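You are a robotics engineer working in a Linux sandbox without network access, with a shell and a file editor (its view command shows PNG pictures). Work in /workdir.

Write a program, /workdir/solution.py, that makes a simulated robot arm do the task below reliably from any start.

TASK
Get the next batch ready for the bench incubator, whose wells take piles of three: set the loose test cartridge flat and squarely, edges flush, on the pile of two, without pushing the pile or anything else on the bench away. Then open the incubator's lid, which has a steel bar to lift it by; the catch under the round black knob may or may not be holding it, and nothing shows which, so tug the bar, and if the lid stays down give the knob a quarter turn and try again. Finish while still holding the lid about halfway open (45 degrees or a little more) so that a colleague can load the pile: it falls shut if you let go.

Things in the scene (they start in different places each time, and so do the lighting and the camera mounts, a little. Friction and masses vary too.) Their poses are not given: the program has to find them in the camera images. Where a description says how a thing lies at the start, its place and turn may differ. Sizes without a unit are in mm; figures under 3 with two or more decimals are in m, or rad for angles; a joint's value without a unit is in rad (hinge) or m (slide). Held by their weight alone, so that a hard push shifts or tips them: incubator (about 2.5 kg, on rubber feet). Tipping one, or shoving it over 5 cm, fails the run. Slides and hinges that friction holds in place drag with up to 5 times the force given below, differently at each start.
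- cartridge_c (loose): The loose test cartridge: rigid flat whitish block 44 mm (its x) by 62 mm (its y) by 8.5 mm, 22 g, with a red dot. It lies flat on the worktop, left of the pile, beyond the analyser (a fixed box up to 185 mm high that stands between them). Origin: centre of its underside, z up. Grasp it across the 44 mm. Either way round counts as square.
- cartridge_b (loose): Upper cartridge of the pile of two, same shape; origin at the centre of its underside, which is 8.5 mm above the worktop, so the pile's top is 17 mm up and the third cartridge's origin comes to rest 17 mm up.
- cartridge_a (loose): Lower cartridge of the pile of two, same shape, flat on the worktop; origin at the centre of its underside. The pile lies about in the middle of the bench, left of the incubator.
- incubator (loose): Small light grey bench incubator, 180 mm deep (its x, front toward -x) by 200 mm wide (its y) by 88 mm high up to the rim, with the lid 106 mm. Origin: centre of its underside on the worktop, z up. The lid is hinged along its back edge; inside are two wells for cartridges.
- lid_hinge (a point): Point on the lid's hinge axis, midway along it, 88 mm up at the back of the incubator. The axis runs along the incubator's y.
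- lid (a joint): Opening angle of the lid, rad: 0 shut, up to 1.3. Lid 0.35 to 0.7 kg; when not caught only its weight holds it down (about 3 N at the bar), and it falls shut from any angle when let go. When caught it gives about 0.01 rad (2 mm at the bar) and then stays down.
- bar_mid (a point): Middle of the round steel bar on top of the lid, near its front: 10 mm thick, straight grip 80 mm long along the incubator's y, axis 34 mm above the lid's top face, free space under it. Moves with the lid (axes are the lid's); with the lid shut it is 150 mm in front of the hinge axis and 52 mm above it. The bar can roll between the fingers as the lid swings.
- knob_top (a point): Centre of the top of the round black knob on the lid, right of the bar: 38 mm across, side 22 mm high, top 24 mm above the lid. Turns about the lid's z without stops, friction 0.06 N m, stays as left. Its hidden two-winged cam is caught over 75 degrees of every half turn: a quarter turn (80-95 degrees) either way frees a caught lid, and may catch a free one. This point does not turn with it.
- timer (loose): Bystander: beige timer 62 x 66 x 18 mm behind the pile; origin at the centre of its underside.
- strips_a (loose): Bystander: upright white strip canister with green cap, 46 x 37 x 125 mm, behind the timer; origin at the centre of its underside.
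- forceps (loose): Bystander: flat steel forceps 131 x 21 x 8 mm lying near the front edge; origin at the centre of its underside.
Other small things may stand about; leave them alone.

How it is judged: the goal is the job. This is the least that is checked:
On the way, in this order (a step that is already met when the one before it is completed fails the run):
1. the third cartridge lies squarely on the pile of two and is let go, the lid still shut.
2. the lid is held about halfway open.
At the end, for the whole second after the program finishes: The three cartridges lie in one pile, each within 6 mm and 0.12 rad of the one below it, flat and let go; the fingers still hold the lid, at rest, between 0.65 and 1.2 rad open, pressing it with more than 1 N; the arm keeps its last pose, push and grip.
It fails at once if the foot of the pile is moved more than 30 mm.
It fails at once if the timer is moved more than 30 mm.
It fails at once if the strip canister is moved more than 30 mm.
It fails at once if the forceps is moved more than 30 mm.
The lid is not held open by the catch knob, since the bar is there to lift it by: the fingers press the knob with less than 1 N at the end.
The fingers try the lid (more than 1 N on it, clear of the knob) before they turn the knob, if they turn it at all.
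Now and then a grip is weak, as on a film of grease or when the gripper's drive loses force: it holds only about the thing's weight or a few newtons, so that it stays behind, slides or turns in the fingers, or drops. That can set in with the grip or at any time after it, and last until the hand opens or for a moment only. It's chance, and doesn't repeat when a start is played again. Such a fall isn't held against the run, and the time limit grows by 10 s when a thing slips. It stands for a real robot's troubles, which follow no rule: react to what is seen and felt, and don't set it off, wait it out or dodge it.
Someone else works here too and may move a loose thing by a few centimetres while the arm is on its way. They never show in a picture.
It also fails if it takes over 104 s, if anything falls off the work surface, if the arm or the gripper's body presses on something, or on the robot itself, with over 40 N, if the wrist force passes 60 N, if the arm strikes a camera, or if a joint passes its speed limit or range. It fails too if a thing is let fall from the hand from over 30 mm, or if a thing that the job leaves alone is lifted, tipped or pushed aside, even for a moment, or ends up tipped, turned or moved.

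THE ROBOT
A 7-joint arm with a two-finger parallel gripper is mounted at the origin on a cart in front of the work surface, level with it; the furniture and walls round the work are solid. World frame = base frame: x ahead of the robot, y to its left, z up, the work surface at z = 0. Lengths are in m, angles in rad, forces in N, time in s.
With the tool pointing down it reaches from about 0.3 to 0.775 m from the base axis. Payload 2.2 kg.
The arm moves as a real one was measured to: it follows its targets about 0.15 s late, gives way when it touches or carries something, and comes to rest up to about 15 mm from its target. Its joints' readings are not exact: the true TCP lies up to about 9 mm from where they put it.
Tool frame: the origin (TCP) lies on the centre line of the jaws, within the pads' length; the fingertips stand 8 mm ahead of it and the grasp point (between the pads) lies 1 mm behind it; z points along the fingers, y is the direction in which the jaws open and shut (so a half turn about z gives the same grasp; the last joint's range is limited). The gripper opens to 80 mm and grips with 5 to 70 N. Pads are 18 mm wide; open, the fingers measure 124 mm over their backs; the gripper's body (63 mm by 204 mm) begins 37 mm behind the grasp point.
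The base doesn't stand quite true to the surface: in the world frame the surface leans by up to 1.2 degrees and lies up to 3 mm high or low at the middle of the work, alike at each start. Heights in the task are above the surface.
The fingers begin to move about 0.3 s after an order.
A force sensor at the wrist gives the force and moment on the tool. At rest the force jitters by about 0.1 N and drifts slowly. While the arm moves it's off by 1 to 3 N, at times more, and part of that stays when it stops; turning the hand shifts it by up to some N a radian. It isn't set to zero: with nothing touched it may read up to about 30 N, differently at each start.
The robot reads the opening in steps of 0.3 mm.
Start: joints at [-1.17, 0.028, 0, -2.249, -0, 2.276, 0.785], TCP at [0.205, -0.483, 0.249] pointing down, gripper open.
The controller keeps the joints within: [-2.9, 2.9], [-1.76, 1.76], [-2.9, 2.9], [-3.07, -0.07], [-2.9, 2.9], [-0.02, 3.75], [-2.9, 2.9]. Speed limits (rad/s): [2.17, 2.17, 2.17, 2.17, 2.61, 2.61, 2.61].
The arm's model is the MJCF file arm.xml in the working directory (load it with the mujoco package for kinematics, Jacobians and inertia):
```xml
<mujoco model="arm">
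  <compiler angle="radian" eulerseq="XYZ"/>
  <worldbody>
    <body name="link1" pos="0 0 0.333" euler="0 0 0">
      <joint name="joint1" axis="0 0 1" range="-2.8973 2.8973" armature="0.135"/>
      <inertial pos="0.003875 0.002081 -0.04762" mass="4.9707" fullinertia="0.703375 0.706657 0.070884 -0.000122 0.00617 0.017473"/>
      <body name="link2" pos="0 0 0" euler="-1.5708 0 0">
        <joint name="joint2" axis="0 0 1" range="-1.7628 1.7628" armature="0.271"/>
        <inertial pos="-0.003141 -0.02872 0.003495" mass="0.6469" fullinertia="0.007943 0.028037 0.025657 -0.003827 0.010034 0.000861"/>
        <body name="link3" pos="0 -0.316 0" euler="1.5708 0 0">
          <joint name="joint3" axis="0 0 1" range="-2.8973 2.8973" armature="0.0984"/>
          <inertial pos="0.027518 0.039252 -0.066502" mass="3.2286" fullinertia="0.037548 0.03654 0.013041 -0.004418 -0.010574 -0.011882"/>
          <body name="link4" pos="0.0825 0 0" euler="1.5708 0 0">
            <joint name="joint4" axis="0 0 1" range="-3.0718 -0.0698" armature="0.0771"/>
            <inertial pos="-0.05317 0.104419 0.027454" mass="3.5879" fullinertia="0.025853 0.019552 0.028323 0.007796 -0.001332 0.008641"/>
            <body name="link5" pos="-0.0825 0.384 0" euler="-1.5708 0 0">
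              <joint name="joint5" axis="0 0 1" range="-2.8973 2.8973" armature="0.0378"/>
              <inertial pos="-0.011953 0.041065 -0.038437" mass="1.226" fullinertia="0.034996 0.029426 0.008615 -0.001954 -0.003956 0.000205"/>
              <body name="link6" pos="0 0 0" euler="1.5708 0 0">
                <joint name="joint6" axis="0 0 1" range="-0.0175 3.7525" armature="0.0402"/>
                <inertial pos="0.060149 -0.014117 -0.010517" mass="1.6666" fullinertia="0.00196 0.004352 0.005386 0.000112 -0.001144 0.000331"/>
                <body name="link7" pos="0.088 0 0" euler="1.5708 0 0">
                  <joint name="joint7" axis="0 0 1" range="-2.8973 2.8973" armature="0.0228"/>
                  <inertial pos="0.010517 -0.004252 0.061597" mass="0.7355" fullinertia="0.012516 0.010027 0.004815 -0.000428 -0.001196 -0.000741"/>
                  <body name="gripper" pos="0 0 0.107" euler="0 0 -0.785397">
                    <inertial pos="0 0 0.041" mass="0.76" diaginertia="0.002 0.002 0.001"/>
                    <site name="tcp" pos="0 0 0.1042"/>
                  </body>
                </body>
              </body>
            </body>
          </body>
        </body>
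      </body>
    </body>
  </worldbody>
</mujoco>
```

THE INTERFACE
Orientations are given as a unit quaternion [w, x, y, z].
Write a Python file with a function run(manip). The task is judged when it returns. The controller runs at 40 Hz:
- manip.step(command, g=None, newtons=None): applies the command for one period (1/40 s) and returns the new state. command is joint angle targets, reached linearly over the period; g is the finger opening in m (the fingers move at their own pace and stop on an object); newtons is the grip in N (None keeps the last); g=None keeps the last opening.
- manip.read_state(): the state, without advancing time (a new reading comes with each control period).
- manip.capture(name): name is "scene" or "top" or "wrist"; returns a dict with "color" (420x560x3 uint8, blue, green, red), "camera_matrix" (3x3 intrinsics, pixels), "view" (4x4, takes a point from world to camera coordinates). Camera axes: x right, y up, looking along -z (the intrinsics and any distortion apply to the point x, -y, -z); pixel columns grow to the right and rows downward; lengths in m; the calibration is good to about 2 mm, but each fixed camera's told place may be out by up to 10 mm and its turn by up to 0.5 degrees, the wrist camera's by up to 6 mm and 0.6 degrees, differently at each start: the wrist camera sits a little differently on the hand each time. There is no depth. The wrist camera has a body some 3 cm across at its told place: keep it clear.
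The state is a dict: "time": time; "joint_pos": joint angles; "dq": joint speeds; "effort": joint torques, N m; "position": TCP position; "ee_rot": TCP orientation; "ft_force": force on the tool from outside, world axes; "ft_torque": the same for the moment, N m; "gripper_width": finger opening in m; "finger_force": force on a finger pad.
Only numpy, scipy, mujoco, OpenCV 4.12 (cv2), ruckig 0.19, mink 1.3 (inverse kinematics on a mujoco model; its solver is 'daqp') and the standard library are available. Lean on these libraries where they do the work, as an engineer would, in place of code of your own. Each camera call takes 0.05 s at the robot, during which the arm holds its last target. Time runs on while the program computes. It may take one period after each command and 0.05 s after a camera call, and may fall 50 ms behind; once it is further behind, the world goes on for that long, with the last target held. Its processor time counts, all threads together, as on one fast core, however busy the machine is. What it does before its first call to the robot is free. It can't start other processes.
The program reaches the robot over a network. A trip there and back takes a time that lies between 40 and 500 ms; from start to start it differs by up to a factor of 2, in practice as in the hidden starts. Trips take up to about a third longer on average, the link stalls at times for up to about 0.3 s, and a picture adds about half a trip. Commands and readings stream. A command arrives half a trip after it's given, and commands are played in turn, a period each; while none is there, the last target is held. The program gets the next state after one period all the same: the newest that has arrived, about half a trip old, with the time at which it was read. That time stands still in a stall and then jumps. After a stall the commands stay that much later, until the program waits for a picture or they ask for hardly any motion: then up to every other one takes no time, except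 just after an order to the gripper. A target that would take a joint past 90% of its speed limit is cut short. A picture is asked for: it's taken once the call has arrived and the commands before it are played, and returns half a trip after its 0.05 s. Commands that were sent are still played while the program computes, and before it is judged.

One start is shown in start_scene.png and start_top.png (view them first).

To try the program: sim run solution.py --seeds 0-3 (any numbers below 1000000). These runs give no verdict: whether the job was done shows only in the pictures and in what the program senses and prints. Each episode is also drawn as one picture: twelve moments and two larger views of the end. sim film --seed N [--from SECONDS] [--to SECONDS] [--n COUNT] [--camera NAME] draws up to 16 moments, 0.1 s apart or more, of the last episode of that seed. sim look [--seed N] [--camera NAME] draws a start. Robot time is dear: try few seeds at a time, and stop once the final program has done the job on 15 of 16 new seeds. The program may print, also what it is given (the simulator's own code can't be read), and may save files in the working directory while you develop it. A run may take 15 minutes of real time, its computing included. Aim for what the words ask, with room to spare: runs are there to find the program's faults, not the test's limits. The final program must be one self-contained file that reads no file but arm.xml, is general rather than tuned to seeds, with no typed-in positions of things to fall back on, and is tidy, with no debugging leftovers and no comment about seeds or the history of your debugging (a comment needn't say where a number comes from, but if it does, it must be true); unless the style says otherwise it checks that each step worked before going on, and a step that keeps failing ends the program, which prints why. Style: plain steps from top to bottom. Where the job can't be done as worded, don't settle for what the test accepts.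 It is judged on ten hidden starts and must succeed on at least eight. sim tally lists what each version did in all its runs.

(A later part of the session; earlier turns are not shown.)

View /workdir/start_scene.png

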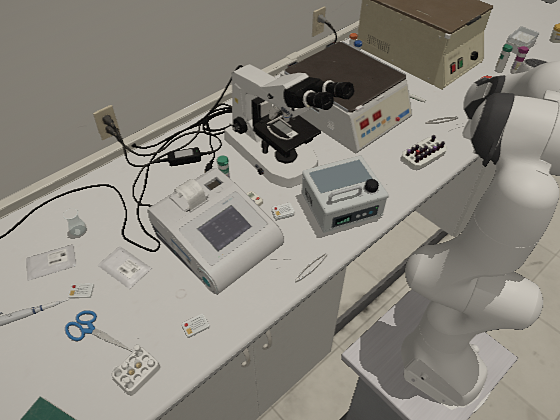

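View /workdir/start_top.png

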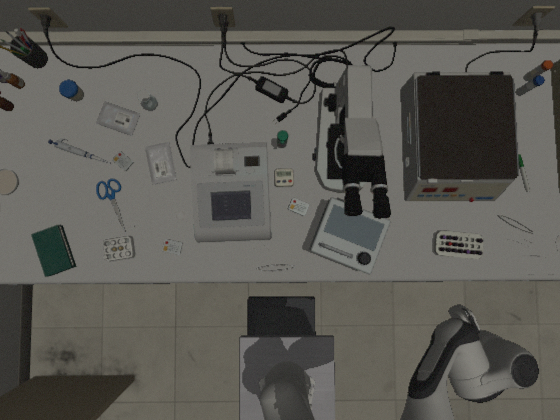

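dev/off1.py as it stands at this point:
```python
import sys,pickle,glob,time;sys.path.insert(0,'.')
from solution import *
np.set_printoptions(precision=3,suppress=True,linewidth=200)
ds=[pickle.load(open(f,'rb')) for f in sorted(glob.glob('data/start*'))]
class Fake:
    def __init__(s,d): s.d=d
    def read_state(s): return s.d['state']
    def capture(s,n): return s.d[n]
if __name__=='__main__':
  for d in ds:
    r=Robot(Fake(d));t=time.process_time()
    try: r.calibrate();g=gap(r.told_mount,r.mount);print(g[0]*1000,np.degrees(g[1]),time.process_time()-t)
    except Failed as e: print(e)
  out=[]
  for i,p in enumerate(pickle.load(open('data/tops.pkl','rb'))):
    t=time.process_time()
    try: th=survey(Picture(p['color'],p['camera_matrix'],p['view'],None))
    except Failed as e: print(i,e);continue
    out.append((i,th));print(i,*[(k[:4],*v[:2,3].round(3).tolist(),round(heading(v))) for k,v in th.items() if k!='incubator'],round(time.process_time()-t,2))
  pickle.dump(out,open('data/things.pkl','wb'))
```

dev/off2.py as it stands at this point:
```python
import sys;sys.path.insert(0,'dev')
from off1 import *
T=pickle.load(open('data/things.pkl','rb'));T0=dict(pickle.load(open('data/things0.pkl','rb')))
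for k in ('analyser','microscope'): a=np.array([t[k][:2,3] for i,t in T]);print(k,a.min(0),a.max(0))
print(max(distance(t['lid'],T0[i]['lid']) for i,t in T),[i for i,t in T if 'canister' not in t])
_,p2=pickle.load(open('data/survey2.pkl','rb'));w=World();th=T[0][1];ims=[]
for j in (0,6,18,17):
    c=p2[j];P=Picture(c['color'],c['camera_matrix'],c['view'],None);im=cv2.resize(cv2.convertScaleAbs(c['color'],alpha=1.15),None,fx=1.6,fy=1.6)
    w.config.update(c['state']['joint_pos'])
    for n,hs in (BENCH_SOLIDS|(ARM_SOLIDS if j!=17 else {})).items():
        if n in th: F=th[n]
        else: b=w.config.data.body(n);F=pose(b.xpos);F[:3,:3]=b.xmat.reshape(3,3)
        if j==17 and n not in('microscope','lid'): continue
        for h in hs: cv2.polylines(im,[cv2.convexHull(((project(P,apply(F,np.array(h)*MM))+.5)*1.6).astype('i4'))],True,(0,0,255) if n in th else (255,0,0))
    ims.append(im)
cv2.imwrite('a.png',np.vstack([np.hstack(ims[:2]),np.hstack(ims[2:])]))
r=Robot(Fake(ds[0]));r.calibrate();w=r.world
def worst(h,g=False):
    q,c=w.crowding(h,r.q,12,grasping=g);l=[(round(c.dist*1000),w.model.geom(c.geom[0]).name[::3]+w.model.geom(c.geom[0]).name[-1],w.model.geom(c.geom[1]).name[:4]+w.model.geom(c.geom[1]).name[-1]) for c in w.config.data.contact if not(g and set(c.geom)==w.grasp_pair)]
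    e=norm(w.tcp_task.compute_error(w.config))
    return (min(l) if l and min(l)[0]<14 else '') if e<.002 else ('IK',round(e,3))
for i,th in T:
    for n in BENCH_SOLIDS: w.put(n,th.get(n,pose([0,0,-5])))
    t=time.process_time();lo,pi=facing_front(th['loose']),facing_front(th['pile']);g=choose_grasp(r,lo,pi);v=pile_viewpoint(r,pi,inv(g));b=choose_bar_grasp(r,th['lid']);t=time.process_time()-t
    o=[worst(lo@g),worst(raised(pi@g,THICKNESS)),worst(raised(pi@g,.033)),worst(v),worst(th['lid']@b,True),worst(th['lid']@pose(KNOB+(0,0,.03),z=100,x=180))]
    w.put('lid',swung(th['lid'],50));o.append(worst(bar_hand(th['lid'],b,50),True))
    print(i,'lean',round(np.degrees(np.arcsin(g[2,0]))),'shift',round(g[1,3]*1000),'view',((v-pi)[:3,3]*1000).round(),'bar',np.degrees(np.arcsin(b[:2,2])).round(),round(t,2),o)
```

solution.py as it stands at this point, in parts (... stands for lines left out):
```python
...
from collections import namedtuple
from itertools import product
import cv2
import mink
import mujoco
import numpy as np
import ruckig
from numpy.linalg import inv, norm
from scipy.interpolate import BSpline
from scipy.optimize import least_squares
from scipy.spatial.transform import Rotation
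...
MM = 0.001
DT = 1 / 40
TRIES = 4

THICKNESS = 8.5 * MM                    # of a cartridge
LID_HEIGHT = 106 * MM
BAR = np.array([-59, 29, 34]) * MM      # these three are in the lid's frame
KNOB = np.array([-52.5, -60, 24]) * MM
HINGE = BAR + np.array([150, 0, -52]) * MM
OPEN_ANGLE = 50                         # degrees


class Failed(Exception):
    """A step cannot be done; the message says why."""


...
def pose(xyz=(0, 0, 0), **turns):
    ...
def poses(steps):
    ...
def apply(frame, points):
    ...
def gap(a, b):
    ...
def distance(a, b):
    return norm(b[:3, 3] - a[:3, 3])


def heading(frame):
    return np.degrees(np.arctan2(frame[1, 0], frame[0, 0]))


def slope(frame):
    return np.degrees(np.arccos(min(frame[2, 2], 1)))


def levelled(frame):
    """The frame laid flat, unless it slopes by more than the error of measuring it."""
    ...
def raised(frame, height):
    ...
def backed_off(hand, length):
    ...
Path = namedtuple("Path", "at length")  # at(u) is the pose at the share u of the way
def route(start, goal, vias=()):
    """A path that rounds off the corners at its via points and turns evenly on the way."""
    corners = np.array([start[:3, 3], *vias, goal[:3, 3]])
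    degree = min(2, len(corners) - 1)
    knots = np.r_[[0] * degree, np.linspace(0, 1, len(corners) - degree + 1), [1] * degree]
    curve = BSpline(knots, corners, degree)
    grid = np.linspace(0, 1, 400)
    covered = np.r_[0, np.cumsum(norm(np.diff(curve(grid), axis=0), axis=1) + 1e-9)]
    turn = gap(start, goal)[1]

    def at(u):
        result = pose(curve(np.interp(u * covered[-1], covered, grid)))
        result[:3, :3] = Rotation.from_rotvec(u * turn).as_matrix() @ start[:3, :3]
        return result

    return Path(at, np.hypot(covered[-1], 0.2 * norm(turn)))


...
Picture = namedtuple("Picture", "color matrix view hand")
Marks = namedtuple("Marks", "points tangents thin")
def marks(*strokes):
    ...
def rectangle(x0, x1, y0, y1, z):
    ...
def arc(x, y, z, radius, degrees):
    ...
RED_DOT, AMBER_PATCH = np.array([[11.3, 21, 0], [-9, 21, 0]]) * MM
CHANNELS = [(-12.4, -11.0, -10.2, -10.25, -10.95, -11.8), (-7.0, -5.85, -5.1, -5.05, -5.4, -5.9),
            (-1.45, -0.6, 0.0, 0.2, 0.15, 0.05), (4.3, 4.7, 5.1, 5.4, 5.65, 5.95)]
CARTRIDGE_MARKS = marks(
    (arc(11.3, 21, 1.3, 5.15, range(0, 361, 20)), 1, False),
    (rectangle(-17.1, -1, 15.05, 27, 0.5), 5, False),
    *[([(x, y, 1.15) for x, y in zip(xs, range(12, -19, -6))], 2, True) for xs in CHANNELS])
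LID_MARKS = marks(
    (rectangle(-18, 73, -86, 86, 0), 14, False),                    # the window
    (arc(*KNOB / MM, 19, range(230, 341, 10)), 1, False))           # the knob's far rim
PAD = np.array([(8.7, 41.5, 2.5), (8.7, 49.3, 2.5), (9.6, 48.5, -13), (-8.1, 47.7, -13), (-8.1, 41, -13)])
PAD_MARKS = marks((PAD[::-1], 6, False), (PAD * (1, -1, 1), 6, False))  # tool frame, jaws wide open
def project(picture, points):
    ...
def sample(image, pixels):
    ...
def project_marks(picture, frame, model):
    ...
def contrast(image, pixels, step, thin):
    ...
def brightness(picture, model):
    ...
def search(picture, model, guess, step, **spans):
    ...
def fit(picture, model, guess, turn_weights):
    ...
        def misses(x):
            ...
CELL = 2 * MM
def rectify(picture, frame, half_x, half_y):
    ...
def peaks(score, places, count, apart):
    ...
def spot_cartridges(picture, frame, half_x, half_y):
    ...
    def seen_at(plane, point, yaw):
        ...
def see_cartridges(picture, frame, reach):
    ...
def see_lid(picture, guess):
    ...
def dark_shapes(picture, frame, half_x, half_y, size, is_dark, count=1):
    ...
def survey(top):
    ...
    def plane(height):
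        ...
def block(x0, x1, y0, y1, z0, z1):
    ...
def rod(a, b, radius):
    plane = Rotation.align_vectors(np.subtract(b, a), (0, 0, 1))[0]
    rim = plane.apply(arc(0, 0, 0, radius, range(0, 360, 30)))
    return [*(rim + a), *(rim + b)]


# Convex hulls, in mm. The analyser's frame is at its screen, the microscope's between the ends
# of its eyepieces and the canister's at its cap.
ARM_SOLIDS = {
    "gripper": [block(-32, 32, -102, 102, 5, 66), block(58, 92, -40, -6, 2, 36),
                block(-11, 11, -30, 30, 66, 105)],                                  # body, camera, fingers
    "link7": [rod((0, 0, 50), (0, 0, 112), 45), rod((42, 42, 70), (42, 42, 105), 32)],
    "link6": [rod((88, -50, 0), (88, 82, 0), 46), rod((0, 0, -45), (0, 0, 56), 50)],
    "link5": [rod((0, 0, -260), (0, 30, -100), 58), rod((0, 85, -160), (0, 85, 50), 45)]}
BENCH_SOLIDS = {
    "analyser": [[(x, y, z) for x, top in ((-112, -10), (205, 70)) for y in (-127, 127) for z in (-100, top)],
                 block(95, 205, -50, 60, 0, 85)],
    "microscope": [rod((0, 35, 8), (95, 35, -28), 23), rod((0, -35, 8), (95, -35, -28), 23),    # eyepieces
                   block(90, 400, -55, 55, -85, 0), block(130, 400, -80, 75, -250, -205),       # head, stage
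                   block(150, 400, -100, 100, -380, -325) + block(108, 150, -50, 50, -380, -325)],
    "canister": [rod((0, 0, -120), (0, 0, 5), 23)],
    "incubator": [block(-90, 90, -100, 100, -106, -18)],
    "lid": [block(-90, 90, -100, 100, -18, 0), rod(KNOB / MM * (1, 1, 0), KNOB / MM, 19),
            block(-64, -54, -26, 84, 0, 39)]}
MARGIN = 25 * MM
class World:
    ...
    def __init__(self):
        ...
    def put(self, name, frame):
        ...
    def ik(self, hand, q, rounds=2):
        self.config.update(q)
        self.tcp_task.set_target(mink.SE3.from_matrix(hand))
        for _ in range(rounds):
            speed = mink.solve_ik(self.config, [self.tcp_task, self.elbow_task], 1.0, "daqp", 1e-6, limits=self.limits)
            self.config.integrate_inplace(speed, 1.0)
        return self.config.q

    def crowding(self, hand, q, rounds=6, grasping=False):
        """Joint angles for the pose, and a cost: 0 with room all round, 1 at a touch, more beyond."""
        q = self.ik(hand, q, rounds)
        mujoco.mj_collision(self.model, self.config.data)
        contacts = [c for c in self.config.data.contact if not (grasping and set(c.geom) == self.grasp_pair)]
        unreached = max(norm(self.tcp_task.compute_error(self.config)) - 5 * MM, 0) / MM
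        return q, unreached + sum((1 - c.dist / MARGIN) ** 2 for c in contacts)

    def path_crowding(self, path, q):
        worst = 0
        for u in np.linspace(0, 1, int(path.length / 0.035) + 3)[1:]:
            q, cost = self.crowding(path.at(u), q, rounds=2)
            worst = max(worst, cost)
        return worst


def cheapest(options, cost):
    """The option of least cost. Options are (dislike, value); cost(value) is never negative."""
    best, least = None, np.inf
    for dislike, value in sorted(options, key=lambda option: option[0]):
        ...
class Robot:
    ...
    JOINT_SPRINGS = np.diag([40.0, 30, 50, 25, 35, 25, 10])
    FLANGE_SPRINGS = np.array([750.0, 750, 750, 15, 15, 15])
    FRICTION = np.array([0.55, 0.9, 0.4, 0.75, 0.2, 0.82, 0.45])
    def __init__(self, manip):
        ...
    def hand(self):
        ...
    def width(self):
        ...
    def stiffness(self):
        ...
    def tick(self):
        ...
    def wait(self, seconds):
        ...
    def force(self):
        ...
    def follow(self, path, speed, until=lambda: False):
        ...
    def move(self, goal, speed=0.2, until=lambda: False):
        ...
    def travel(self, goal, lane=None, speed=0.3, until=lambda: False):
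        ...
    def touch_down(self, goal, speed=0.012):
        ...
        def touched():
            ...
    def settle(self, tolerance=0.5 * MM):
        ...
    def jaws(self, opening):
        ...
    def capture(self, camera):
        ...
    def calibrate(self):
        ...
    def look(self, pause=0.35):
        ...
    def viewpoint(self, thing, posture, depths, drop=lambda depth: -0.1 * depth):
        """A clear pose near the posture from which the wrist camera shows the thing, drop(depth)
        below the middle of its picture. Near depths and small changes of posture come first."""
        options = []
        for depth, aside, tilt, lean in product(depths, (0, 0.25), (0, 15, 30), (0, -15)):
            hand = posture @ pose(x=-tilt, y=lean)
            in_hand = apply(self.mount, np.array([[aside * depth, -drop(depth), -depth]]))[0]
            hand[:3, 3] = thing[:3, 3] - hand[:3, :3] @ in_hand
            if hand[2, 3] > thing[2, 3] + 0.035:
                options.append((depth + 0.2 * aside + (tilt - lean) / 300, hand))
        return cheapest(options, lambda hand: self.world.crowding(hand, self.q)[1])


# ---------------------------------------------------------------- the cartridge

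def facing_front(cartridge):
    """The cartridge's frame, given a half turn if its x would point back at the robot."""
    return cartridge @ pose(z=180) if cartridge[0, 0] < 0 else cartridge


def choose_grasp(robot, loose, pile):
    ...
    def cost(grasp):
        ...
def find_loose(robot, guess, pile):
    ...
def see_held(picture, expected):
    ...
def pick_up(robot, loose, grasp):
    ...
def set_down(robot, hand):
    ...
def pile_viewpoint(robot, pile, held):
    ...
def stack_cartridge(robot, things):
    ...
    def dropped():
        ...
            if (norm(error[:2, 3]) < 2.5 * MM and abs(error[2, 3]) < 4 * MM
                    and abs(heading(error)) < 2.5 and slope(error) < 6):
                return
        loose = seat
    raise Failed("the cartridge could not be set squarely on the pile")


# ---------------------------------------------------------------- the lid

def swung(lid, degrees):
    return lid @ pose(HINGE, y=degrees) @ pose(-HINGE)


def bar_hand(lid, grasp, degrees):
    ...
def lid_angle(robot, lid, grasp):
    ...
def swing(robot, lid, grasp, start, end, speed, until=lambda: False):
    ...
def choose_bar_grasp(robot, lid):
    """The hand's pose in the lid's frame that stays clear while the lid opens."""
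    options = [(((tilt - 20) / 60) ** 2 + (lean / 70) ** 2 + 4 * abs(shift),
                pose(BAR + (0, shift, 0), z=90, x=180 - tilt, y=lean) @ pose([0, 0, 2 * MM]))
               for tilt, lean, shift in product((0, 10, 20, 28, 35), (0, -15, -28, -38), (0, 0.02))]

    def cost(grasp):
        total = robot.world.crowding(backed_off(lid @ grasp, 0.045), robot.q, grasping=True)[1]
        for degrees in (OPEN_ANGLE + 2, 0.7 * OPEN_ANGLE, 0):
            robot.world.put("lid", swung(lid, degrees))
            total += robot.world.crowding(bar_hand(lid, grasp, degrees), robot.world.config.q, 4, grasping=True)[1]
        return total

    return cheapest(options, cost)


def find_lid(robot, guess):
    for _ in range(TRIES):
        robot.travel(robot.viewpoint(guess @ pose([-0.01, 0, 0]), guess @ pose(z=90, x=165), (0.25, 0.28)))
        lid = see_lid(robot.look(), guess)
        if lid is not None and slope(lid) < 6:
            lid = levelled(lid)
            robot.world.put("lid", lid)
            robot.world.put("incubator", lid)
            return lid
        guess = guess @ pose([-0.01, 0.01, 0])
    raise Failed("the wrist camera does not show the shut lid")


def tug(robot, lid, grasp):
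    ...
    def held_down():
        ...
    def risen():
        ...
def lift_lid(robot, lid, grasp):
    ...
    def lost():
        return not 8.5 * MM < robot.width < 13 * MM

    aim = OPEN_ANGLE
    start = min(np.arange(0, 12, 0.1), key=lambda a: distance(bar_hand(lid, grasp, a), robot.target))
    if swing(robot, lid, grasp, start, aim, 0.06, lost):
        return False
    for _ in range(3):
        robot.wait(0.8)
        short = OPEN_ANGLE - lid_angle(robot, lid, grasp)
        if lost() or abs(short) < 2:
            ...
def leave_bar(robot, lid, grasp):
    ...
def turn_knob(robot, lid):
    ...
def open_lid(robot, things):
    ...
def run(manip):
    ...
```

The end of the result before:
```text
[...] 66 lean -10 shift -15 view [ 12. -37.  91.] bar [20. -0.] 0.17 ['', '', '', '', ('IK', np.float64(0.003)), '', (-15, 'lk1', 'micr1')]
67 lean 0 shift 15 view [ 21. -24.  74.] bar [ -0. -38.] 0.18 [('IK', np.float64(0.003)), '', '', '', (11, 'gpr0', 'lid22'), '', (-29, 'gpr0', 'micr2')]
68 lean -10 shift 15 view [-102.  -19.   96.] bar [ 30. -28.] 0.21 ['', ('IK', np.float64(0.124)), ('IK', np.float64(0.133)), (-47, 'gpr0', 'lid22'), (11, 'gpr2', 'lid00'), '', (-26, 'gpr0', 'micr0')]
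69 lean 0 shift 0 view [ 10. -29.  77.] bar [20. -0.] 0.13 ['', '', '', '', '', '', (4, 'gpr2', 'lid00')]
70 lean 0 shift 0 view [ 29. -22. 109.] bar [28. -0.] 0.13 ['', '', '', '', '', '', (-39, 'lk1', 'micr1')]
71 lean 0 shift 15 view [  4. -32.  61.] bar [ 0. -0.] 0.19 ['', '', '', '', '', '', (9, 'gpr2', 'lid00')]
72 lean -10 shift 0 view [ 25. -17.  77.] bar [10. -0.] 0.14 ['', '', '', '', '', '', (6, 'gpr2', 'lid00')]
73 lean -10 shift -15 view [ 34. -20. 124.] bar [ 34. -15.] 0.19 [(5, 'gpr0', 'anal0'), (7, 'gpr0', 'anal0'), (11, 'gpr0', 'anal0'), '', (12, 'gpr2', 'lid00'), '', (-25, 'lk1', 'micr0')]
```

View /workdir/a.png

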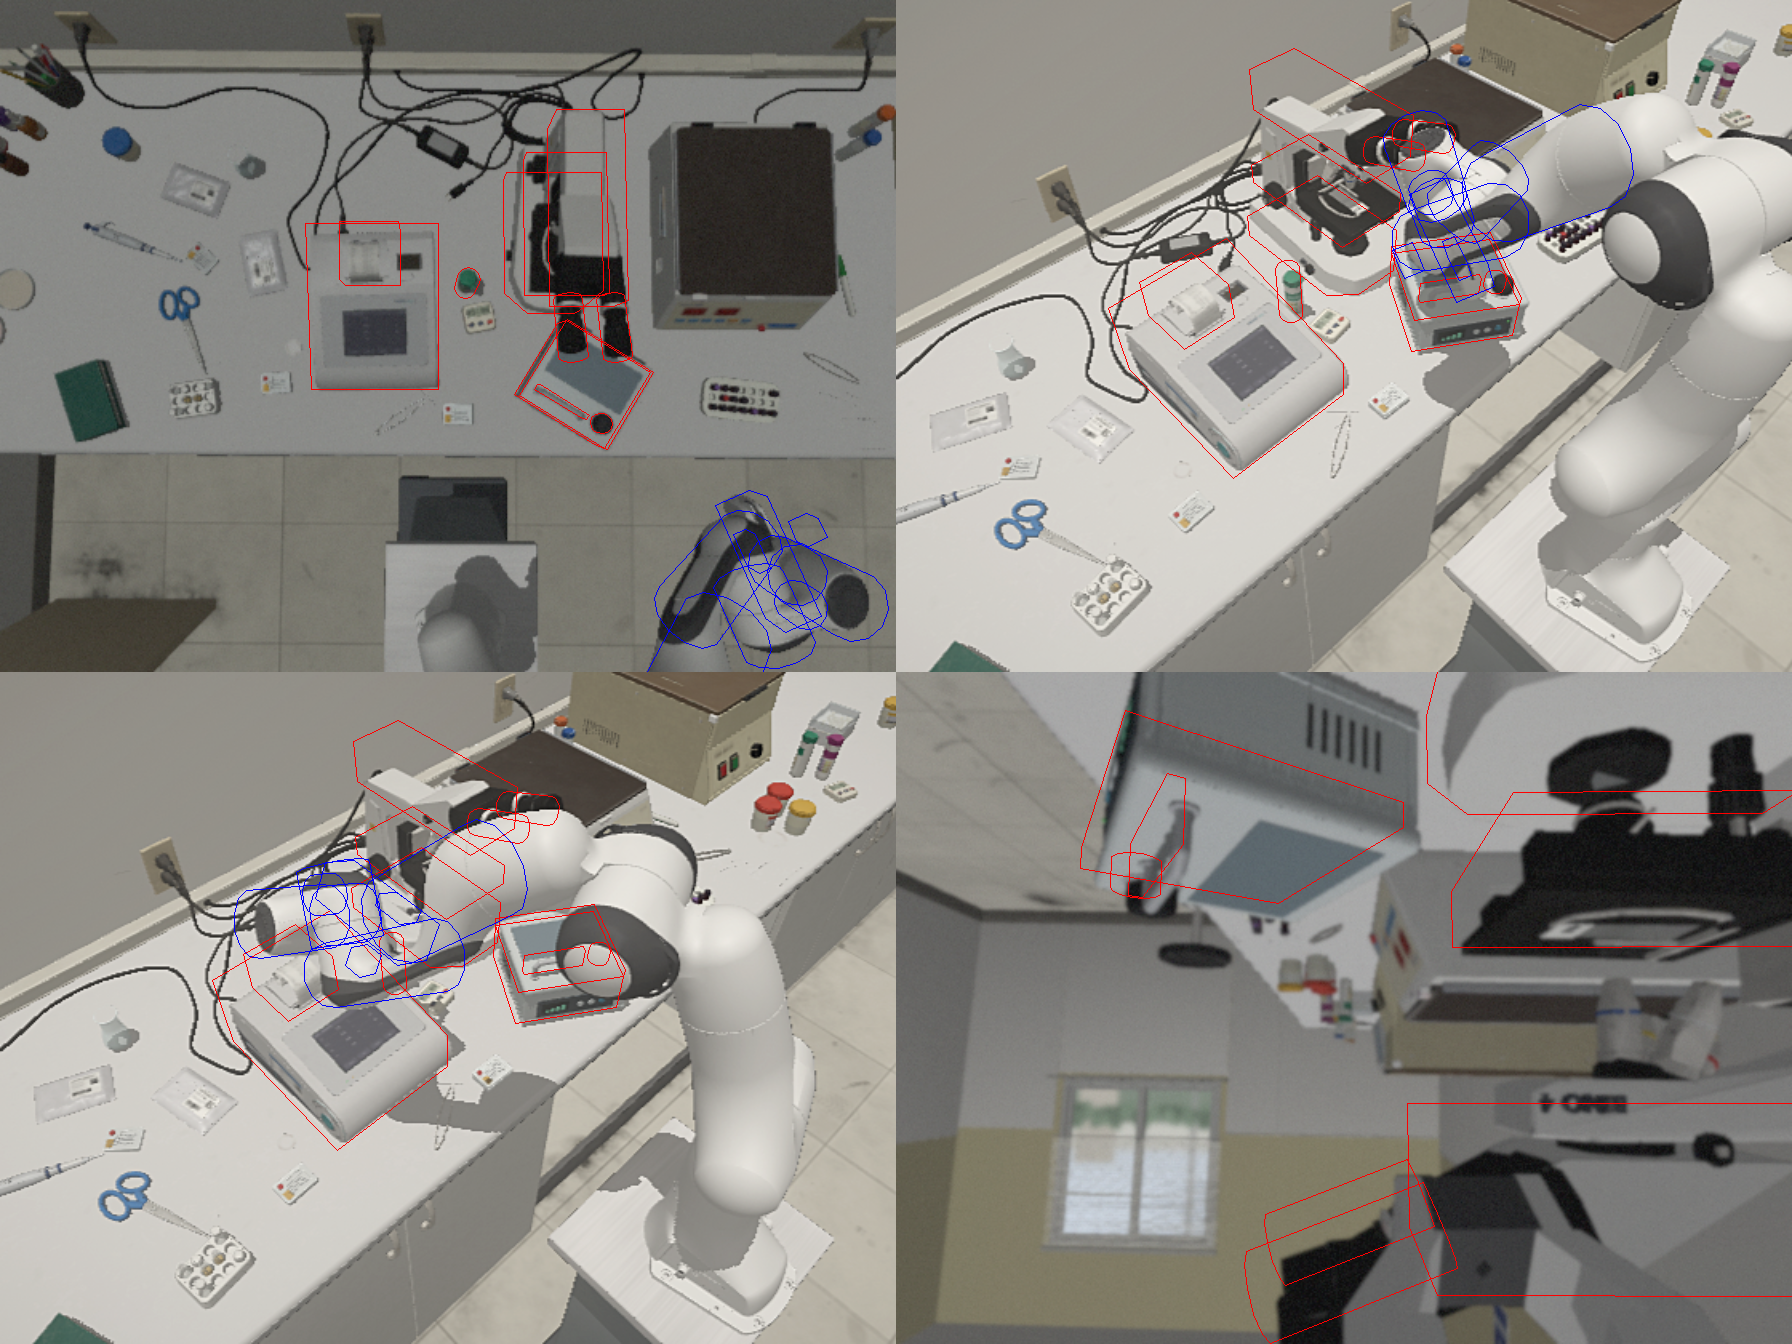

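```bash
cd /workdir; cat > dev/an5.py <<'E'
import pickle,numpy as np
np.set_printoptions(precision=3,suppress=True,linewidth=170)
l,p=pickle.load(open('data/survey2.pkl','rb'));S=[x[2] for x in l]
F=np.array([s['ft_force'] for s in S]);M=np.array([s['ft_torque'] for s in S]);P=np.array([s['position'] for s in S]);t=np.array([s['time'] for s in S])
i=60
while i<len(S):
    if F[i,2]-F[i-20,2]>4:
        f=F[i+8:i+16].mean(0)-F[i-20:i-8].mean(0);m=M[i+8:i+16].mean(0)-M[i-20:i-8].mean(0);print(t[i].round(1),P[i+12],f,m);i+=60
    i+=1
E
python3 dev/an5.py; python3 -c "
import pickle,cv2,numpy as np
_,p=pickle.load(open('data/survey.pkl','rb'))
cv2.imwrite('a.png',np.hstack([cv2.resize(cv2.convertScaleAbs(p[i]['color'],alpha=1.6),None,fx=1.5,fy=1.5) for i in (12,5)]))"
```

```text
36.2 [ 0.409 -0.04   0.014] [-4.941  0.907 11.635] [0.174 1.023 0.004]
38.3 [0.418 0.001 0.224] [-0.217  0.522  0.59 ] [0.022 0.03  0.004]
44.0 [0.494 0.082 0.107] [-3.671 -0.991  7.49 ] [-0.12   0.722  0.006]
50.1 [0.549 0.082 0.121] [-3.368 -0.353  9.039] [-0.055  0.714  0.007]
55.4 [0.629 0.082 0.14 ] [-2.566 -0.182  8.27 ] [-0.045  0.596  0.006]
57.6 [0.549 0.036 0.296] [-1.199  0.629  2.687] [ 1.004  0.111 -0.001]
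```

```bash
cd /workdir; cat > dev/side.py <<'E'
import sys;sys.path.insert(0,'dev')
from off1 import *
M0,Mx,_=pickle.load(open('data/he.pkl','rb'));_,p2=pickle.load(open('data/survey2.pkl','rb'))
ims=[]
X,Z=np.meshgrid(np.arange(.5,.85,.0007),np.arange(.45,-.02,-.0007))
for c,V,y in ((p2[17],inv(Mx)@M0@p2[17]['view'],-.145),(p2[16],inv(Mx)@M0@p2[16]['view'],-.125),(ds[0]['scene'],ds[0]['scene']['view'],-.155)):
    im=cv2.convertScaleAbs(sample(c['color'],project(Picture(0,c['camera_matrix'],V,0),np.dstack([X,X*0+y,Z]))),alpha=1.5)
    for x in np.arange(.5,.85,.05):
        for z in np.arange(0,.45,.05): cv2.circle(im,(int((x-.5)/.0007),int((.45-z)/.0007)),2,(0,0,255),-1)
    ims.append(im)
cv2.imwrite('a.png',np.hstack(ims))
E
python3 dev/side.py
```

View /workdir/a.png

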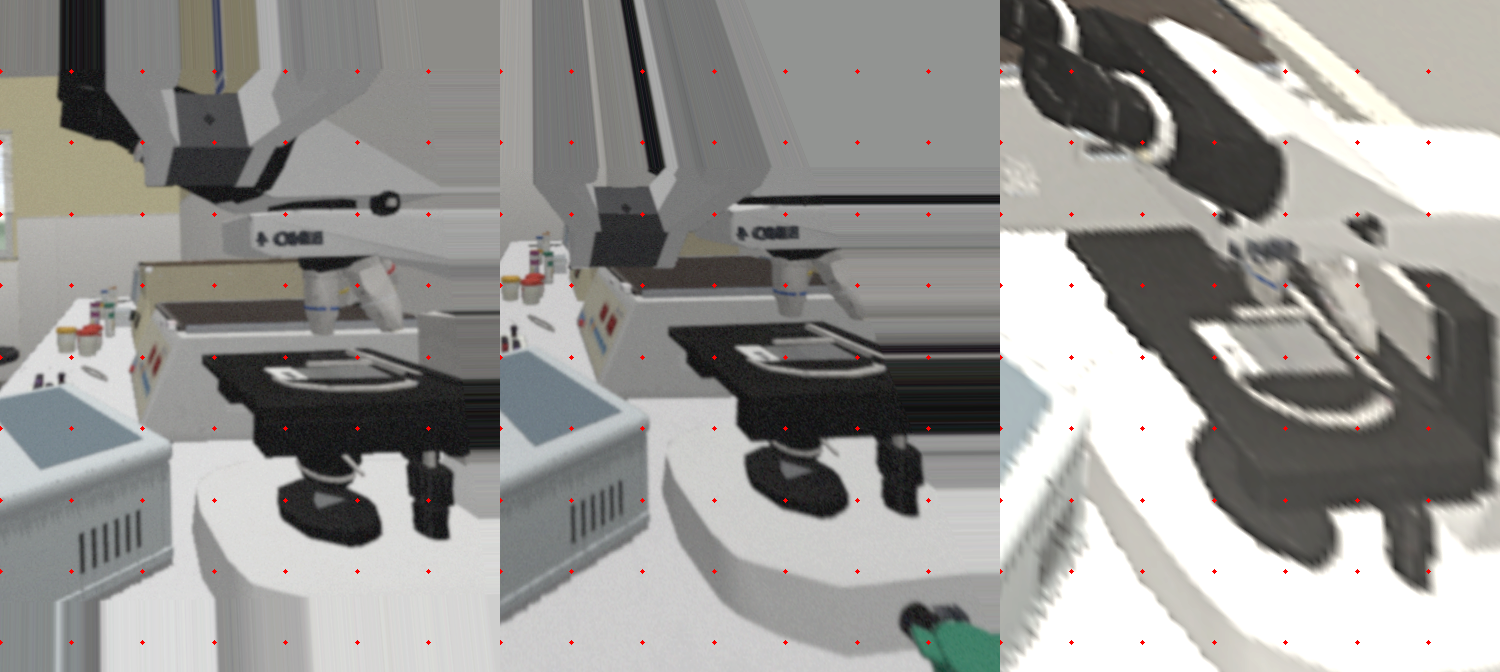

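```bash
cd /workdir; python3 - <<'E'
s=open('solution.py').read()
def rep(a,b,n=1):
    global s
    assert s.count(a)>=1,a
    s=s.replace(a,b)
rep('''    "microscope": [rod((0, 35, 8), (95, 35, -28), 23), rod((0, -35, 8), (95, -35, -28), 23),    # eyepieces
                   block(90, 400, -55, 55, -85, 0), block(130, 400, -80, 75, -250, -205),       # head, stage
                   block(150, 400, -100, 100, -380, -325) + block(108, 150, -50, 50, -380, -325)],
''','''    "microscope": [rod((10, 35, 0), (95, 35, -32), 22), rod((10, -35, 0), (95, -35, -32), 22),      # eyepieces
                   block(80, 400, -55, 55, -50, 0) + block(115, 400, -55, 55, -75, 0),              # head
                   block(130, 400, -35, 35, -115, -75), block(140, 400, -80, 75, -250, -210),       # arm, stage
                   block(150, 400, -100, 100, -380, -335) + block(108, 150, -50, 50, -380, -335)],  # foot
''')
rep('''    "gripper": [block(-32, 32, -102, 102, 5, 66), block(58, 92, -40, -6, 2, 36),
                block(-11, 11, -30, 30, 66, 105)],                                  # body, camera, fingers
''','''    "gripper": [block(-32, 32, -102, 102, 18, 66) + block(-25, 25, -90, 90, 3, 18),    # body
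                block(58, 92, -40, -6, 2, 36), block(-11, 11, -22, 22, 66, 105)],      # camera, fingers
''')
rep('''    def crowding(self, hand, q, rounds=6, grasping=False):
        """Joint angles for the pose, and a cost: 0 with room all round, 1 at a touch, more beyond."""
        q = self.ik(hand, q, rounds)
        mujoco.mj_collision(self.model, self.config.data)
        contacts = [c for c in self.config.data.contact if not (grasping and set(c.geom) == self.grasp_pair)]
        unreached = max(norm(self.tcp_task.compute_error(self.config)) - 5 * MM, 0) / MM
        return q, unreached + sum((1 - c.dist / MARGIN) ** 2 for c in contacts)

    def path_crowding(self, path, q):
        worst = 0
        for u in np.linspace(0, 1, int(path.length / 0.035) + 3)[1:]:
            q, cost = self.crowding(path.at(u), q, rounds=2)
            worst = max(worst, cost)
        return worst
''','''    def crowding(self, hand, q=None, grasping=False):
        """A cost for the pose: 0 with room all round, 1 at a touch, more beyond or out of reach.
        q is a set of joint angles near the pose, if one is known."""
        if q is None:
            bearing = np.arctan2(hand[1, 3], hand[0, 3])
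            twist = np.clip(np.pi / 4 + bearing - np.radians(wrist_heading(hand)), -2.8, 2.8)
            q = self.ik(hand, np.array([bearing, 0.3, 0, -2.2, 0, 2.5, twist]), 3)
        self.ik(hand, q)
        mujoco.mj_collision(self.model, self.config.data)
        contacts = [c for c in self.config.data.contact if not (grasping and set(c.geom) == self.grasp_pair)]
        unreached = max(norm(self.tcp_task.compute_error(self.config)) - 5 * MM, 0) / MM
        return unreached + sum((1 - c.dist / MARGIN) ** 2 for c in contacts)

    def path_crowding(self, path, q):
        self.config.update(q)
        return max(self.crowding(path.at(u), self.config.q)
                   for u in np.linspace(0, 1, int(path.length / 0.035) + 3)[1:])
''')
rep('''def slope(frame):''','''def wrist_heading(hand):
    """The hand's heading, counted without a jump anywhere in the last joint's range."""
    middle = np.degrees(np.arctan2(hand[1, 3], hand[0, 3])) + 45
    return middle + (heading(hand) - middle + 180) % 360 - 180


def slope(frame):''')
rep('''    turn = gap(start, goal)[1]

    def at(u):
        result = pose(curve(np.interp(u * covered[-1], covered, grid)))
        result[:3, :3] = Rotation.from_rotvec(u * turn).as_matrix() @ start[:3, :3]
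        return result

    return Path(at, np.hypot(covered[-1], 0.2 * norm(turn)))
''','''    twist = wrist_heading(goal) - wrist_heading(start)
    tip = gap(start, pose(z=-twist) @ goal)[1]

    def at(u):
        result = pose(curve(np.interp(u * covered[-1], covered, grid)), z=u * twist)
        result[:3, :3] = result[:3, :3] @ Rotation.from_rotvec(u * tip).as_matrix() @ start[:3, :3]
        return result

    return Path(at, norm([covered[-1], 0.2 * np.radians(twist), 0.3 * norm(tip)]))
''')
rep("self.world.crowding(hand, self.q)[1])","self.world.crowding(hand))")
a=s.index('def facing_front');b=s.index('# ---------------------------------------------------------------- the lid')
s=s[:a]+'''def alike(cartridge, other):
    """The cartridge's frame, given a half turn if that brings it nearer the other."""
    return cartridge @ pose(z=180) if cartridge[:3, 0] @ other[:3, 0] < 0 else cartridge


def span(grasp):
    """How wide the cartridge is between the jaws."""
    return abs(grasp[:3, 1]) @ (0.044, 0.062, 0)


def choose_grasp(robot, loose, pile):
    """The hand's pose in the cartridge's frame that has room at both ends of the carry, and which
    way round to take the two frames. It is across the 44 mm unless the hand would not fit."""
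    options = []
    for turn, lean, shift, flip in product((90, 180, 0), (0, 12, -12, 22, -22, 32), (0, 8, -8, 16, -16), (0, 180)):
        if turn != 90 and (abs(shift) > 8 or lean > 22):
            continue
        lowest_corner = 8 * np.cos(np.radians(lean)) + 9 * abs(np.sin(np.radians(lean)))
        grasp = pose(z=turn) @ pose([shift * MM, 0, (1.5 + lowest_corner) * MM - THICKNESS], x=180, y=lean)
        dislike = (lean / 45) ** 2 + (shift / 30) ** 2 + 0.3 * bool(flip) + 1.6 * (turn != 90)
        options.append((dislike, (grasp, alike(loose, np.eye(4)), alike(pile, pose(z=flip)))))

    def cost(option):
        grasp, start, end = option
        hands = start @ grasp, raised(end @ grasp, THICKNESS), raised(end @ grasp, 0.035)
        return sum(weight * robot.world.crowding(hand) for weight, hand in zip((2, 2, 1), hands))

    return cheapest(options, cost)


def find_loose(robot, guess, pile):
    """Look for the loose cartridge round the guess, from further off if need be."""
    posture = pose(z=90 + np.clip(heading(alike(guess, np.eye(4))), -45, 45), x=180)
    for depths in ((0.21, 0.25), (0.32, 0.36)):
        robot.travel(robot.viewpoint(guess, posture, depths))
        for found in see_cartridges(robot.look(), guess, 0.6 * depths[0]):
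            if distance(found, pile) > 0.025 or found[2, 3] > pile[2, 3] + THICKNESS / 2:
                return levelled(found)
    raise Failed("the loose cartridge is nowhere to be seen")


def see_held(picture, expected):
    """The cartridge's pose in the hand, or None if it is not near the expected one."""
    for found in see_cartridges(picture, picture.hand @ expected, 0.06):
        change = alike(inv(picture.hand @ expected) @ found, np.eye(4))
        if norm(change[:2, 3]) < 15 * MM and abs(change[2, 3]) < 8 * MM:
            return expected @ levelled(change)
    return None


def pick_up(robot, loose, grasp):
    """Grip and lift the cartridge. Returns its pose in the hand, or None with the hand open."""
    wide = robot.opening = span(grasp) + 0.018
    robot.travel(raised(loose @ grasp, 0.03))
    found = see_cartridges(robot.settle(1.5 * MM), loose, 0.07)
    if not found or distance(found[0], loose) > 0.01:
        return None
    hand = alike(levelled(found[0]), loose) @ grasp
    robot.move(raised(hand, 0.011))
    robot.settle(0.8 * MM)
    if robot.touch_down(hand, 0.02):
        robot.move(raised(robot.hand, 1.5 * MM))
        robot.wait(0.3)
    hand = robot.target
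    if abs(robot.jaws(0) - span(grasp)) < 3 * MM:
        robot.move(raised(hand, 0.02), 0.08)
        held = see_held(robot.look(), inv(grasp))
        if held is not None and robot.width > 0.04:
            slid = grasp @ held
            if slid[2, 3] > -3 * MM and slope(slid) < 6:
                return held
        if robot.width > 0.04:
            robot.touch_down(hand, 0.02)
        else:
            robot.move(raised(hand, 0.03))
    robot.jaws(wide)
    robot.move(raised(hand, 0.04))
    return None


def set_down(robot, hand):
    """Lower the held cartridge until it bears, near the given pose of the hand, and let go."""
    robot.touch_down(raised(hand, -1.5 * MM), 0.009) or robot.touch_down(raised(hand, -6 * MM), 0.006)
    robot.jaws(robot.width + 0.012)
    robot.move(raised(robot.target, 0.025), 0.1)


def pile_viewpoint(robot, pile, held):
    """A pose from which the whole pile shows beyond the near end of the held cartridge."""
    corners = apply(inv(robot.mount) @ held, np.array(block(-22, 22, -31, 31, -8.5, 0)) * MM)
    end = min(corners[:, 1] / corners[:, 2])
    return robot.viewpoint(pile, pile @ inv(held), (0.15, 0.17, 0.2, 0.24), lambda depth: end * depth - 0.038)


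def stack_cartridge(robot, things):
    """Step 1: set the loose cartridge squarely on the pile."""
    loose, pile = things["loose"], things["pile"]
    lane = things["analyser"][0, 3] - 0.175     # over bare worktop, where a fallen cartridge can be fetched

    def dropped():
        return robot.width < 0.035

    for _ in range(TRIES + 1):
        # Pick it up.
        grasp, loose, pile = choose_grasp(robot, find_loose(robot, loose, pile), pile)
        if span(grasp) > 0.05:
            print("the hand has no room across the 44 mm; gripping across the 62 mm")
        held = pick_up(robot, loose, grasp)
        if held is None:
            print("the cartridge moved or did not come up well; trying again")
            continue

        # Carry it over and look at the pile, again if that is not where it was thought to be.
        for _ in range(TRIES):
            far = distance(robot.target, pile) > 0.25
            viewpoint = pile_viewpoint(robot, pile, held)
            if robot.travel(viewpoint, lane if far else None, 0.22, dropped):
                break
            picture = robot.look()
            in_hand = picture.hand @ held
            found = [c for c in see_cartridges(picture, pile, 0.1) if c[2, 3] < in_hand[2, 3] - 0.015]
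            if not found:
                pile = pose(-0.025 * robot.target[:3, 0] * (1, 1, 0)) @ pile   # behind the held one, perhaps
                continue
            expected, pile = pile, alike(levelled(found[0]), pile)
            if distance(expected, pile) < 0.02:
                break
        else:
            raise Failed("the pile is nowhere to be seen")

        # Line it up just above the pile, by where it now sits in the hand.
        seat = raised(pile, THICKNESS)
        for height in (0.025, 0.008, 0.008):
            if dropped() or held is None:
                break
            robot.move(raised(seat @ inv(held), height), 0.12, dropped)
            before, held = held, see_held(robot.settle() if height < 0.01 else robot.look(0.1), held)
            if height < 0.01 and held is not None and distance(before, held) < 0.6 * MM:
                break
        if dropped():
            print("the cartridge slipped out of the fingers; fetching it")
            loose = pose([*robot.hand[:2, 3], loose[2, 3]])
            robot.move(raised(robot.target, 0.02))
            robot.jaws(0.064)
            continue
        if held is None:
            print("the cartridge turned in the fingers; putting it down to grip it afresh")
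            robot.move(raised(robot.target, 0.03))
            robot.travel(raised(loose @ grasp, 0.05), lane, 0.22)
            robot.touch_down(raised(loose @ grasp, 0.005), 0.02)
            set_down(robot, loose @ grasp)
            continue

        # Set it down, and check it from where the pile was measured.
        set_down(robot, seat @ inv(held))
        robot.move(viewpoint)
        found = see_cartridges(robot.look(), seat, 0.1)
        if found:
            error = inv(seat) @ alike(found[0], seat)
            print(f"cartridge on the pile: off by {np.round(error[:3, 3] / MM, 1)} mm, {heading(error):.1f} degrees")
            if (norm(error[:2, 3]) < 2.5 * MM and abs(error[2, 3]) < 4 * MM
                    and abs(heading(error)) < 2.5 and slope(error) < 6):
                return
        loose = seat
    raise Failed("the cartridge could not be set squarely on the pile")


'''+s[b:]
a=s.index('    options = [(((tilt - 20)');b=s.index('def find_lid')
s=s[:a]+'''    options = [(((tilt - 20) / 60) ** 2 + (lean / 60) ** 2 + (shift / 0.06) ** 2,
                pose(BAR + (0, shift, 0), z=90, x=180 - tilt, y=lean) @ pose([0, 0, 1 * MM]))
               for tilt, lean, shift in product((0, 10, 20, 30, 38), (0, 15, -15, 28, -28, 38, -38), (0, 0.025, -0.02))]

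    def cost(grasp):
        robot.world.put("lid", swung(lid, OPEN_ANGLE))
        total = robot.world.crowding(bar_hand(lid, grasp, OPEN_ANGLE), grasping=True)
        robot.world.put("lid", lid)
        for hand in (lid @ grasp, backed_off(lid @ grasp, 0.045)):
            total += robot.world.crowding(hand, robot.world.config.q, grasping=True)
        return total

    return cheapest(options, cost)


'''+s[b:]
rep("OPEN_ANGLE = 50 ","OPEN_ANGLE = 48 ")
rep("abs(short) < 2:","abs(short) < 1:")
open('solution.py','w').write(s)
s=open('dev/off2.py').read()
a=s.index("for k in ('analyser'");b=s.index('r=Robot(');s=s[:a]+s[b:]
rep("q,c=w.crowding(h,r.q,12,grasping=g)","w.crowding(h,grasping=g)")
rep("lo,pi=facing_front(th['loose']),facing_front(th['pile']);g=choose_grasp(r,lo,pi)","g,lo,pi=choose_grasp(r,th['loose'],th['pile'])")
rep("name[::3]+","name[4]+");rep("50","48");rep("<14","<10")
rep("print(i,'lean'","print(i,round(heading(g)),'F' if pi[0,0]<0 else '','lean'");rep("round(g[1,3]*1000)","round(g[:3,3]@pose(z=heading(g))[:3,0]*1000)")
open('dev/off2.py','w').write(s)
E
python3 dev/off2.py
```

```text
0 90  lean 0 shift -16 view [ 24. -69.  70.] bar [10. 15.] 0.21 ['', '', '', '', '', '', '']
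1 90  lean 22 shift -16 view [ 36. -62. 110.] bar [ -0. -38.] 0.42 ['', (6, 'p0', 'anal0'), (6, 'p0', 'anal0'), '', '', '', (-6, 'p0', 'micr2')]
2 90  lean 12 shift 0 view [-12. -35.  87.] bar [ 9. 28.] 0.25 ['', '', '', '', '', '', '']
3 90  lean 0 shift 0 view [  7. -54.  63.] bar [10. -0.] 0.07 ['', '', '', '', '', '', '']
4 90  lean -12 shift 0 view [-10. -32.  76.] bar [19. 15.] 0.2 ['', '', '', '', '', '', '']
5 90  lean 12 shift 16 view [ 25. -15.  75.] bar [ 9. 28.] 0.28 ['', '', '', '', '', '', '']
6 90  lean 0 shift 16 view [ 25. -14.  62.] bar [ 9. 28.] 0.4 [(-1, 'p0', 'anal0'), (9, 'p1', 'anal0'), '', '', '', '', (-2, 'p0', 'micr2')]
7 90 F lean 0 shift -16 view [-53.  43.  89.] bar [ 8. 38.] 0.4 [(7, 'p0', 'anal0'), (-12, 'p0', 'incu0'), (-12, 'p0', 'lid00'), '', '', '', (2, 'p0', 'lid00')]
8 180  lean -12 shift 0 view [ 2. 27. 81.] bar [18. 28.] 0.31 ['', '', '', '', '', '', (0, 'p0', 'micr2')]
9 90  lean 22 shift 8 view [ 25. -11. 139.] bar [ 0. 38.] 0.24 ['', '', '', '', '', '', '']
10 90  lean 0 shift 8 view [ 25.  13. 105.] bar [10. -0.] 0.13 ['', '', '', '', '', '', '']
11 90 F lean 12 shift -8 view [25. 69. 73.] bar [10. -0.] 0.17 ['', '', '', '', '', '', '']
12 90 F lean 0 shift 8 view [-19.  33.  78.] bar [ 0. 28.] 0.39 [(2, 'p0', 'anal0'), '', '', '', '', '', '']
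13 90  lean 22 shift 0 view [-24. -44.  79.] bar [ 9. 28.] 0.24 ['', ('IK', np.float64(0.004)), '', '', '', '', '']
14 90 F lean 0 shift 0 view [-25.  40.  81.] bar [10. 15.] 0.22 ['', '', '', '', '', '', (4, 'p1', 'micr1')]
15 90  lean 0 shift 0 view [ 13. -37.  74.] bar [10. 15.] 0.18 ['', '', '', '', '', '', '']
16 90  lean 0 shift 8 view [ 14. -25. 104.] bar [20. -0.] 0.09 ['', '', '', '', '', '', '']
17 180  lean -22 shift 8 view [-62.  37. 119.] bar [ 0. 28.] 0.41 [('IK', np.float64(0.003)), (-6, 'p2', 'micr5'), (-1, 'p1', 'incu0'), '', '', '', '']
18 90  lean 0 shift 0 view [ 25. -40.  81.] bar [10. -0.] 0.08 ['', '', '', '', '', '', '']
19 90 F lean 12 shift 0 view [-25.  37.  84.] bar [ 0. 38.] 0.4 [(3, 'p0', 'anal0'), (8, 'p1', 'lid00'), '', '', '', '', '']
20 90 F lean 12 shift -16 view [-13.  69.  74.] bar [10. -0.] 0.16 ['', '', '', '', '', '', '']
21 90 F lean -22 shift 16 view [-26.  -2.  65.] bar [10. -0.] 0.16 ['', '', '', '', '', '', '']
22 90  lean -22 shift 16 view [ 13.  70. 119.] bar [10. -0.] 0.3 ['', '', (4, 'p0', 'micr4'), '', '', '', '']
23 90  lean 0 shift 0 view [ 25. -49.  63.] bar [10. -0.] 0.06 ['', '', '', '', '', '', '']
24 90  lean 0 shift 8 view [26. -4. 83.] bar [16. 38.] 0.31 ['', '', '', '', '', '', (-18, 'p0', 'micr2')]
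25 90 F lean -12 shift 8 view [-32.  16.  67.] bar [ 9. 28.] 0.32 [(5, 'p0', 'anal0'), '', '', '', '', '', '']
26 90  lean 12 shift 0 view [ 16. -49.  66.] bar [10. -0.] 0.11 ['', '', '', '', '', '', '']
27 90  lean 0 shift 0 view [  6. -39.  74.] bar [ 0. 15.] 0.15 ['', '', '', '', '', '', '']
28 90  lean 0 shift 0 view [ 19. -34.  74.] bar [10. -0.] 0.07 ['', '', '', '', '', '', '']
29 90  lean 0 shift -8 view [ 15. -55.  85.] bar [ -0. -38.] 0.2 ['', '', '', '', '', '', (-13, 'p0', 'micr2')]
30 90  lean -12 shift 0 view [ 12. -40.  71.] bar [10. -0.] 0.07 ['', '', '', '', '', '', '']
31 90  lean 12 shift 0 view [ 32. -41.  66.] bar [10. -0.] 0.07 ['', '', '', '', '', '', '']
32 90  lean 0 shift 0 view [ 30. -26.  74.] bar [10. -0.] 0.07 ['', '', '', '', '', '', '']
33 90  lean 22 shift 0 view [-24. -52.  60.] bar [10. -0.] 0.09 [('IK', np.float64(0.005)), '', '', '', '', '', '']
34 90  lean 0 shift 0 view [ 21. -22.  89.] bar [ 0. 28.] 0.21 ['', '', '', '', '', '', '']
35 90  lean 0 shift 0 view [ 25. -31.  74.] bar [ 0. 15.] 0.19 ['', '', '', '', '', '', '']
36 180  lean 0 shift -8 view [ 30.  20. 108.] bar [20. -0.] 0.34 ['', (-10, 'p0', 'anal0'), (-10, 'p0', 'anal0'), '', '', '', '']
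37 90  lean 0 shift 0 view [ 19. -34.  74.] bar [10. -0.] 0.07 ['', '', '', '', '', '', '']
38 180  lean -22 shift 8 view [-34.  25.  94.] bar [18. 28.] 0.36 ['', ('IK', np.float64(0.004)), ('IK', np.float64(0.004)), ('IK', np.float64(0.002)), '', '', (2, 'p0', 'lid00')]
39 180 F lean -12 shift 8 view [-12. -15.  66.] bar [10. -0.] 0.29 [('IK', np.float64(0.005)), '', (3, '60', 'micr0'), '', '', '', '']
40 90  lean -12 shift 16 view [25.  5. 77.] bar [10. 15.] 0.18 ['', '', '', '', '', '', '']
41 90  lean 0 shift -16 view [ 36. -28. 103.] bar [10. -0.] 0.17 ['', '', '', '', '', '', '']
42 90  lean -22 shift 8 view [ 20.  30. 101.] bar [10. -0.] 0.17 ['', '', '', '', '', '', '']
43 180  lean 0 shift 0 view [ 13.  25. 104.] bar [ -0. -38.] 0.31 ['', '', '', '', '', '', (-4, 'p0', 'micr2')]
44 90  lean 22 shift 0 view [ -8. -50.  79.] bar [18. 28.] 0.22 ['', '', '', '', '', '', (2, 'p0', 'lid00')]
45 90  lean 0 shift 8 view [ 25. -22.  68.] bar [20. -0.] 0.19 ['', '', '', '', '', '', '']
46 90  lean -12 shift 8 view [28. -3. 82.] bar [20. -0.] 0.13 ['', '', '', '', '', '', '']
47 90  lean 0 shift 0 view [ 30. -26.  74.] bar [10. -0.] 0.06 ['', '', '', '', '', '', '']
48 180  lean -12 shift 0 view [ 3. 35. 66.] bar [10. -0.] 0.26 ['', (-15, 'p0', 'anal0'), ('IK', np.float64(0.004)), '', '', '', '']
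49 90  lean 0 shift 0 view [ 25. -40.  81.] bar [ 8. 38.] 0.19 ['', '', '', '', '', '', (-11, 'p0', 'micr2')]
50 180  lean -22 shift 0 view [-1. 26. 70.] bar [10. -0.] 0.21 ['', '', '', '', '', '', '']
51 90  lean 0 shift 8 view [ 19. -33.  78.] bar [ 0. 38.] 0.19 ['', '', '', '', '', '', (8, 'p0', 'micr2')]
52 90  lean -12 shift 0 view [  2. -34.  76.] bar [10. -0.] 0.31 [(-1, 'p0', 'anal0'), '', '', '', '', '', '']
53 90 F lean 0 shift 8 view [-19.  22. 104.] bar [20. -0.] 0.33 ['', (4, 'p0', 'micr4'), (-7, 'p0', 'micr4'), '', '', '', '']
54 90  lean 0 shift 0 view [ 20. -31. 109.] bar [ 0. 28.] 0.18 ['', '', '', '', '', '', (3, '71', 'micr1')]
55 90 F lean -12 shift 16 view [-12.  28.  62.] bar [20. -0.] 0.22 ['', '', '', '', '', '', '']
56 90  lean 12 shift 0 view [  2. -66.  52.] bar [ 0. 15.] 0.12 ['', '', '', '', '', '', '']
57 90  lean 12 shift 0 view [ 11. -43.  84.] bar [ -0. -38.] 0.28 ['', '', '', '', '', '', (-14, 'p0', 'micr2')]
58 180  lean 0 shift 8 view [ 3. 31. 74.] bar [10. -0.] 0.18 ['', '', '', '', '', '', '']
59 180  lean 0 shift 0 view [ 18.  22. 104.] bar [10. -0.] 0.29 ['', '', '', '', '', '', '']
60 90  lean 0 shift 0 view [ 31. -35.  81.] bar [ 0. 15.] 0.15 ['', '', '', '', '', '', '']
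61 90  lean -12 shift 0 view [ -1. -21.  91.] bar [10. -0.] 0.08 ['', '', '', '', '', '', '']
62 90 F lean -22 shift 16 view [-26.  -5.  77.] bar [10. -0.] 0.32 ['', ('IK', np.float64(0.002)), '', '', '', '', '']
63 90  lean -22 shift 8 view [-18.   0.  82.] bar [10. -0.] 0.18 ['', '', '', '', '', '', '']
64 90  lean -12 shift 16 view [ -4. -19.  67.] bar [10. -0.] 0.21 ['', '', '', '', '', '', '']
65 90  lean 0 shift -16 view [ 53. -43.  89.] bar [10. -0.] 0.27 [(4, 'p0', 'anal0'), (6, 'p0', 'anal0'), (6, 'p0', 'anal0'), '', '', '', '']
66 90  lean 0 shift -8 view [ 10. -45.  80.] bar [ 0. 28.] 0.2 ['', '', '', '', '', '', '']
67 90  lean 0 shift 0 view [ 17. -44.  81.] bar [ -0. -38.] 0.2 ['', '', '', '', '', '', (-14, 'p0', 'micr2')]
68 180  lean 12 shift 8 view [ -6.  26. 136.] bar [ 0. 38.] 0.45 [(-9, 'p0', 'anal0'), (-4, '70', 'micr4'), (-27, 'p0', 'micr4'), '', '', '', '']
69 90  lean 0 shift 0 view [ 30. -26.  74.] bar [20. -0.] 0.09 ['', '', '', '', '', '', '']
70 90  lean 0 shift 0 view [ 29. -23. 109.] bar [ 9. 28.] 0.19 ['', '', '', '', '', '', (9, '70', 'micr1')]
71 90  lean -12 shift 0 view [ 22. -18.  78.] bar [10. -0.] 0.07 ['', '', '', '', '', '', '']
72 90  lean -12 shift 0 view [ 25. -14.  78.] bar [10. -0.] 0.07 ['', '', '', '', '', '', '']
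73 90  lean 0 shift -8 view [ 37. -30. 113.] bar [ 9. 28.] 0.37 [(5, 'p0', 'anal0'), '', '', '', '', '', '']
```

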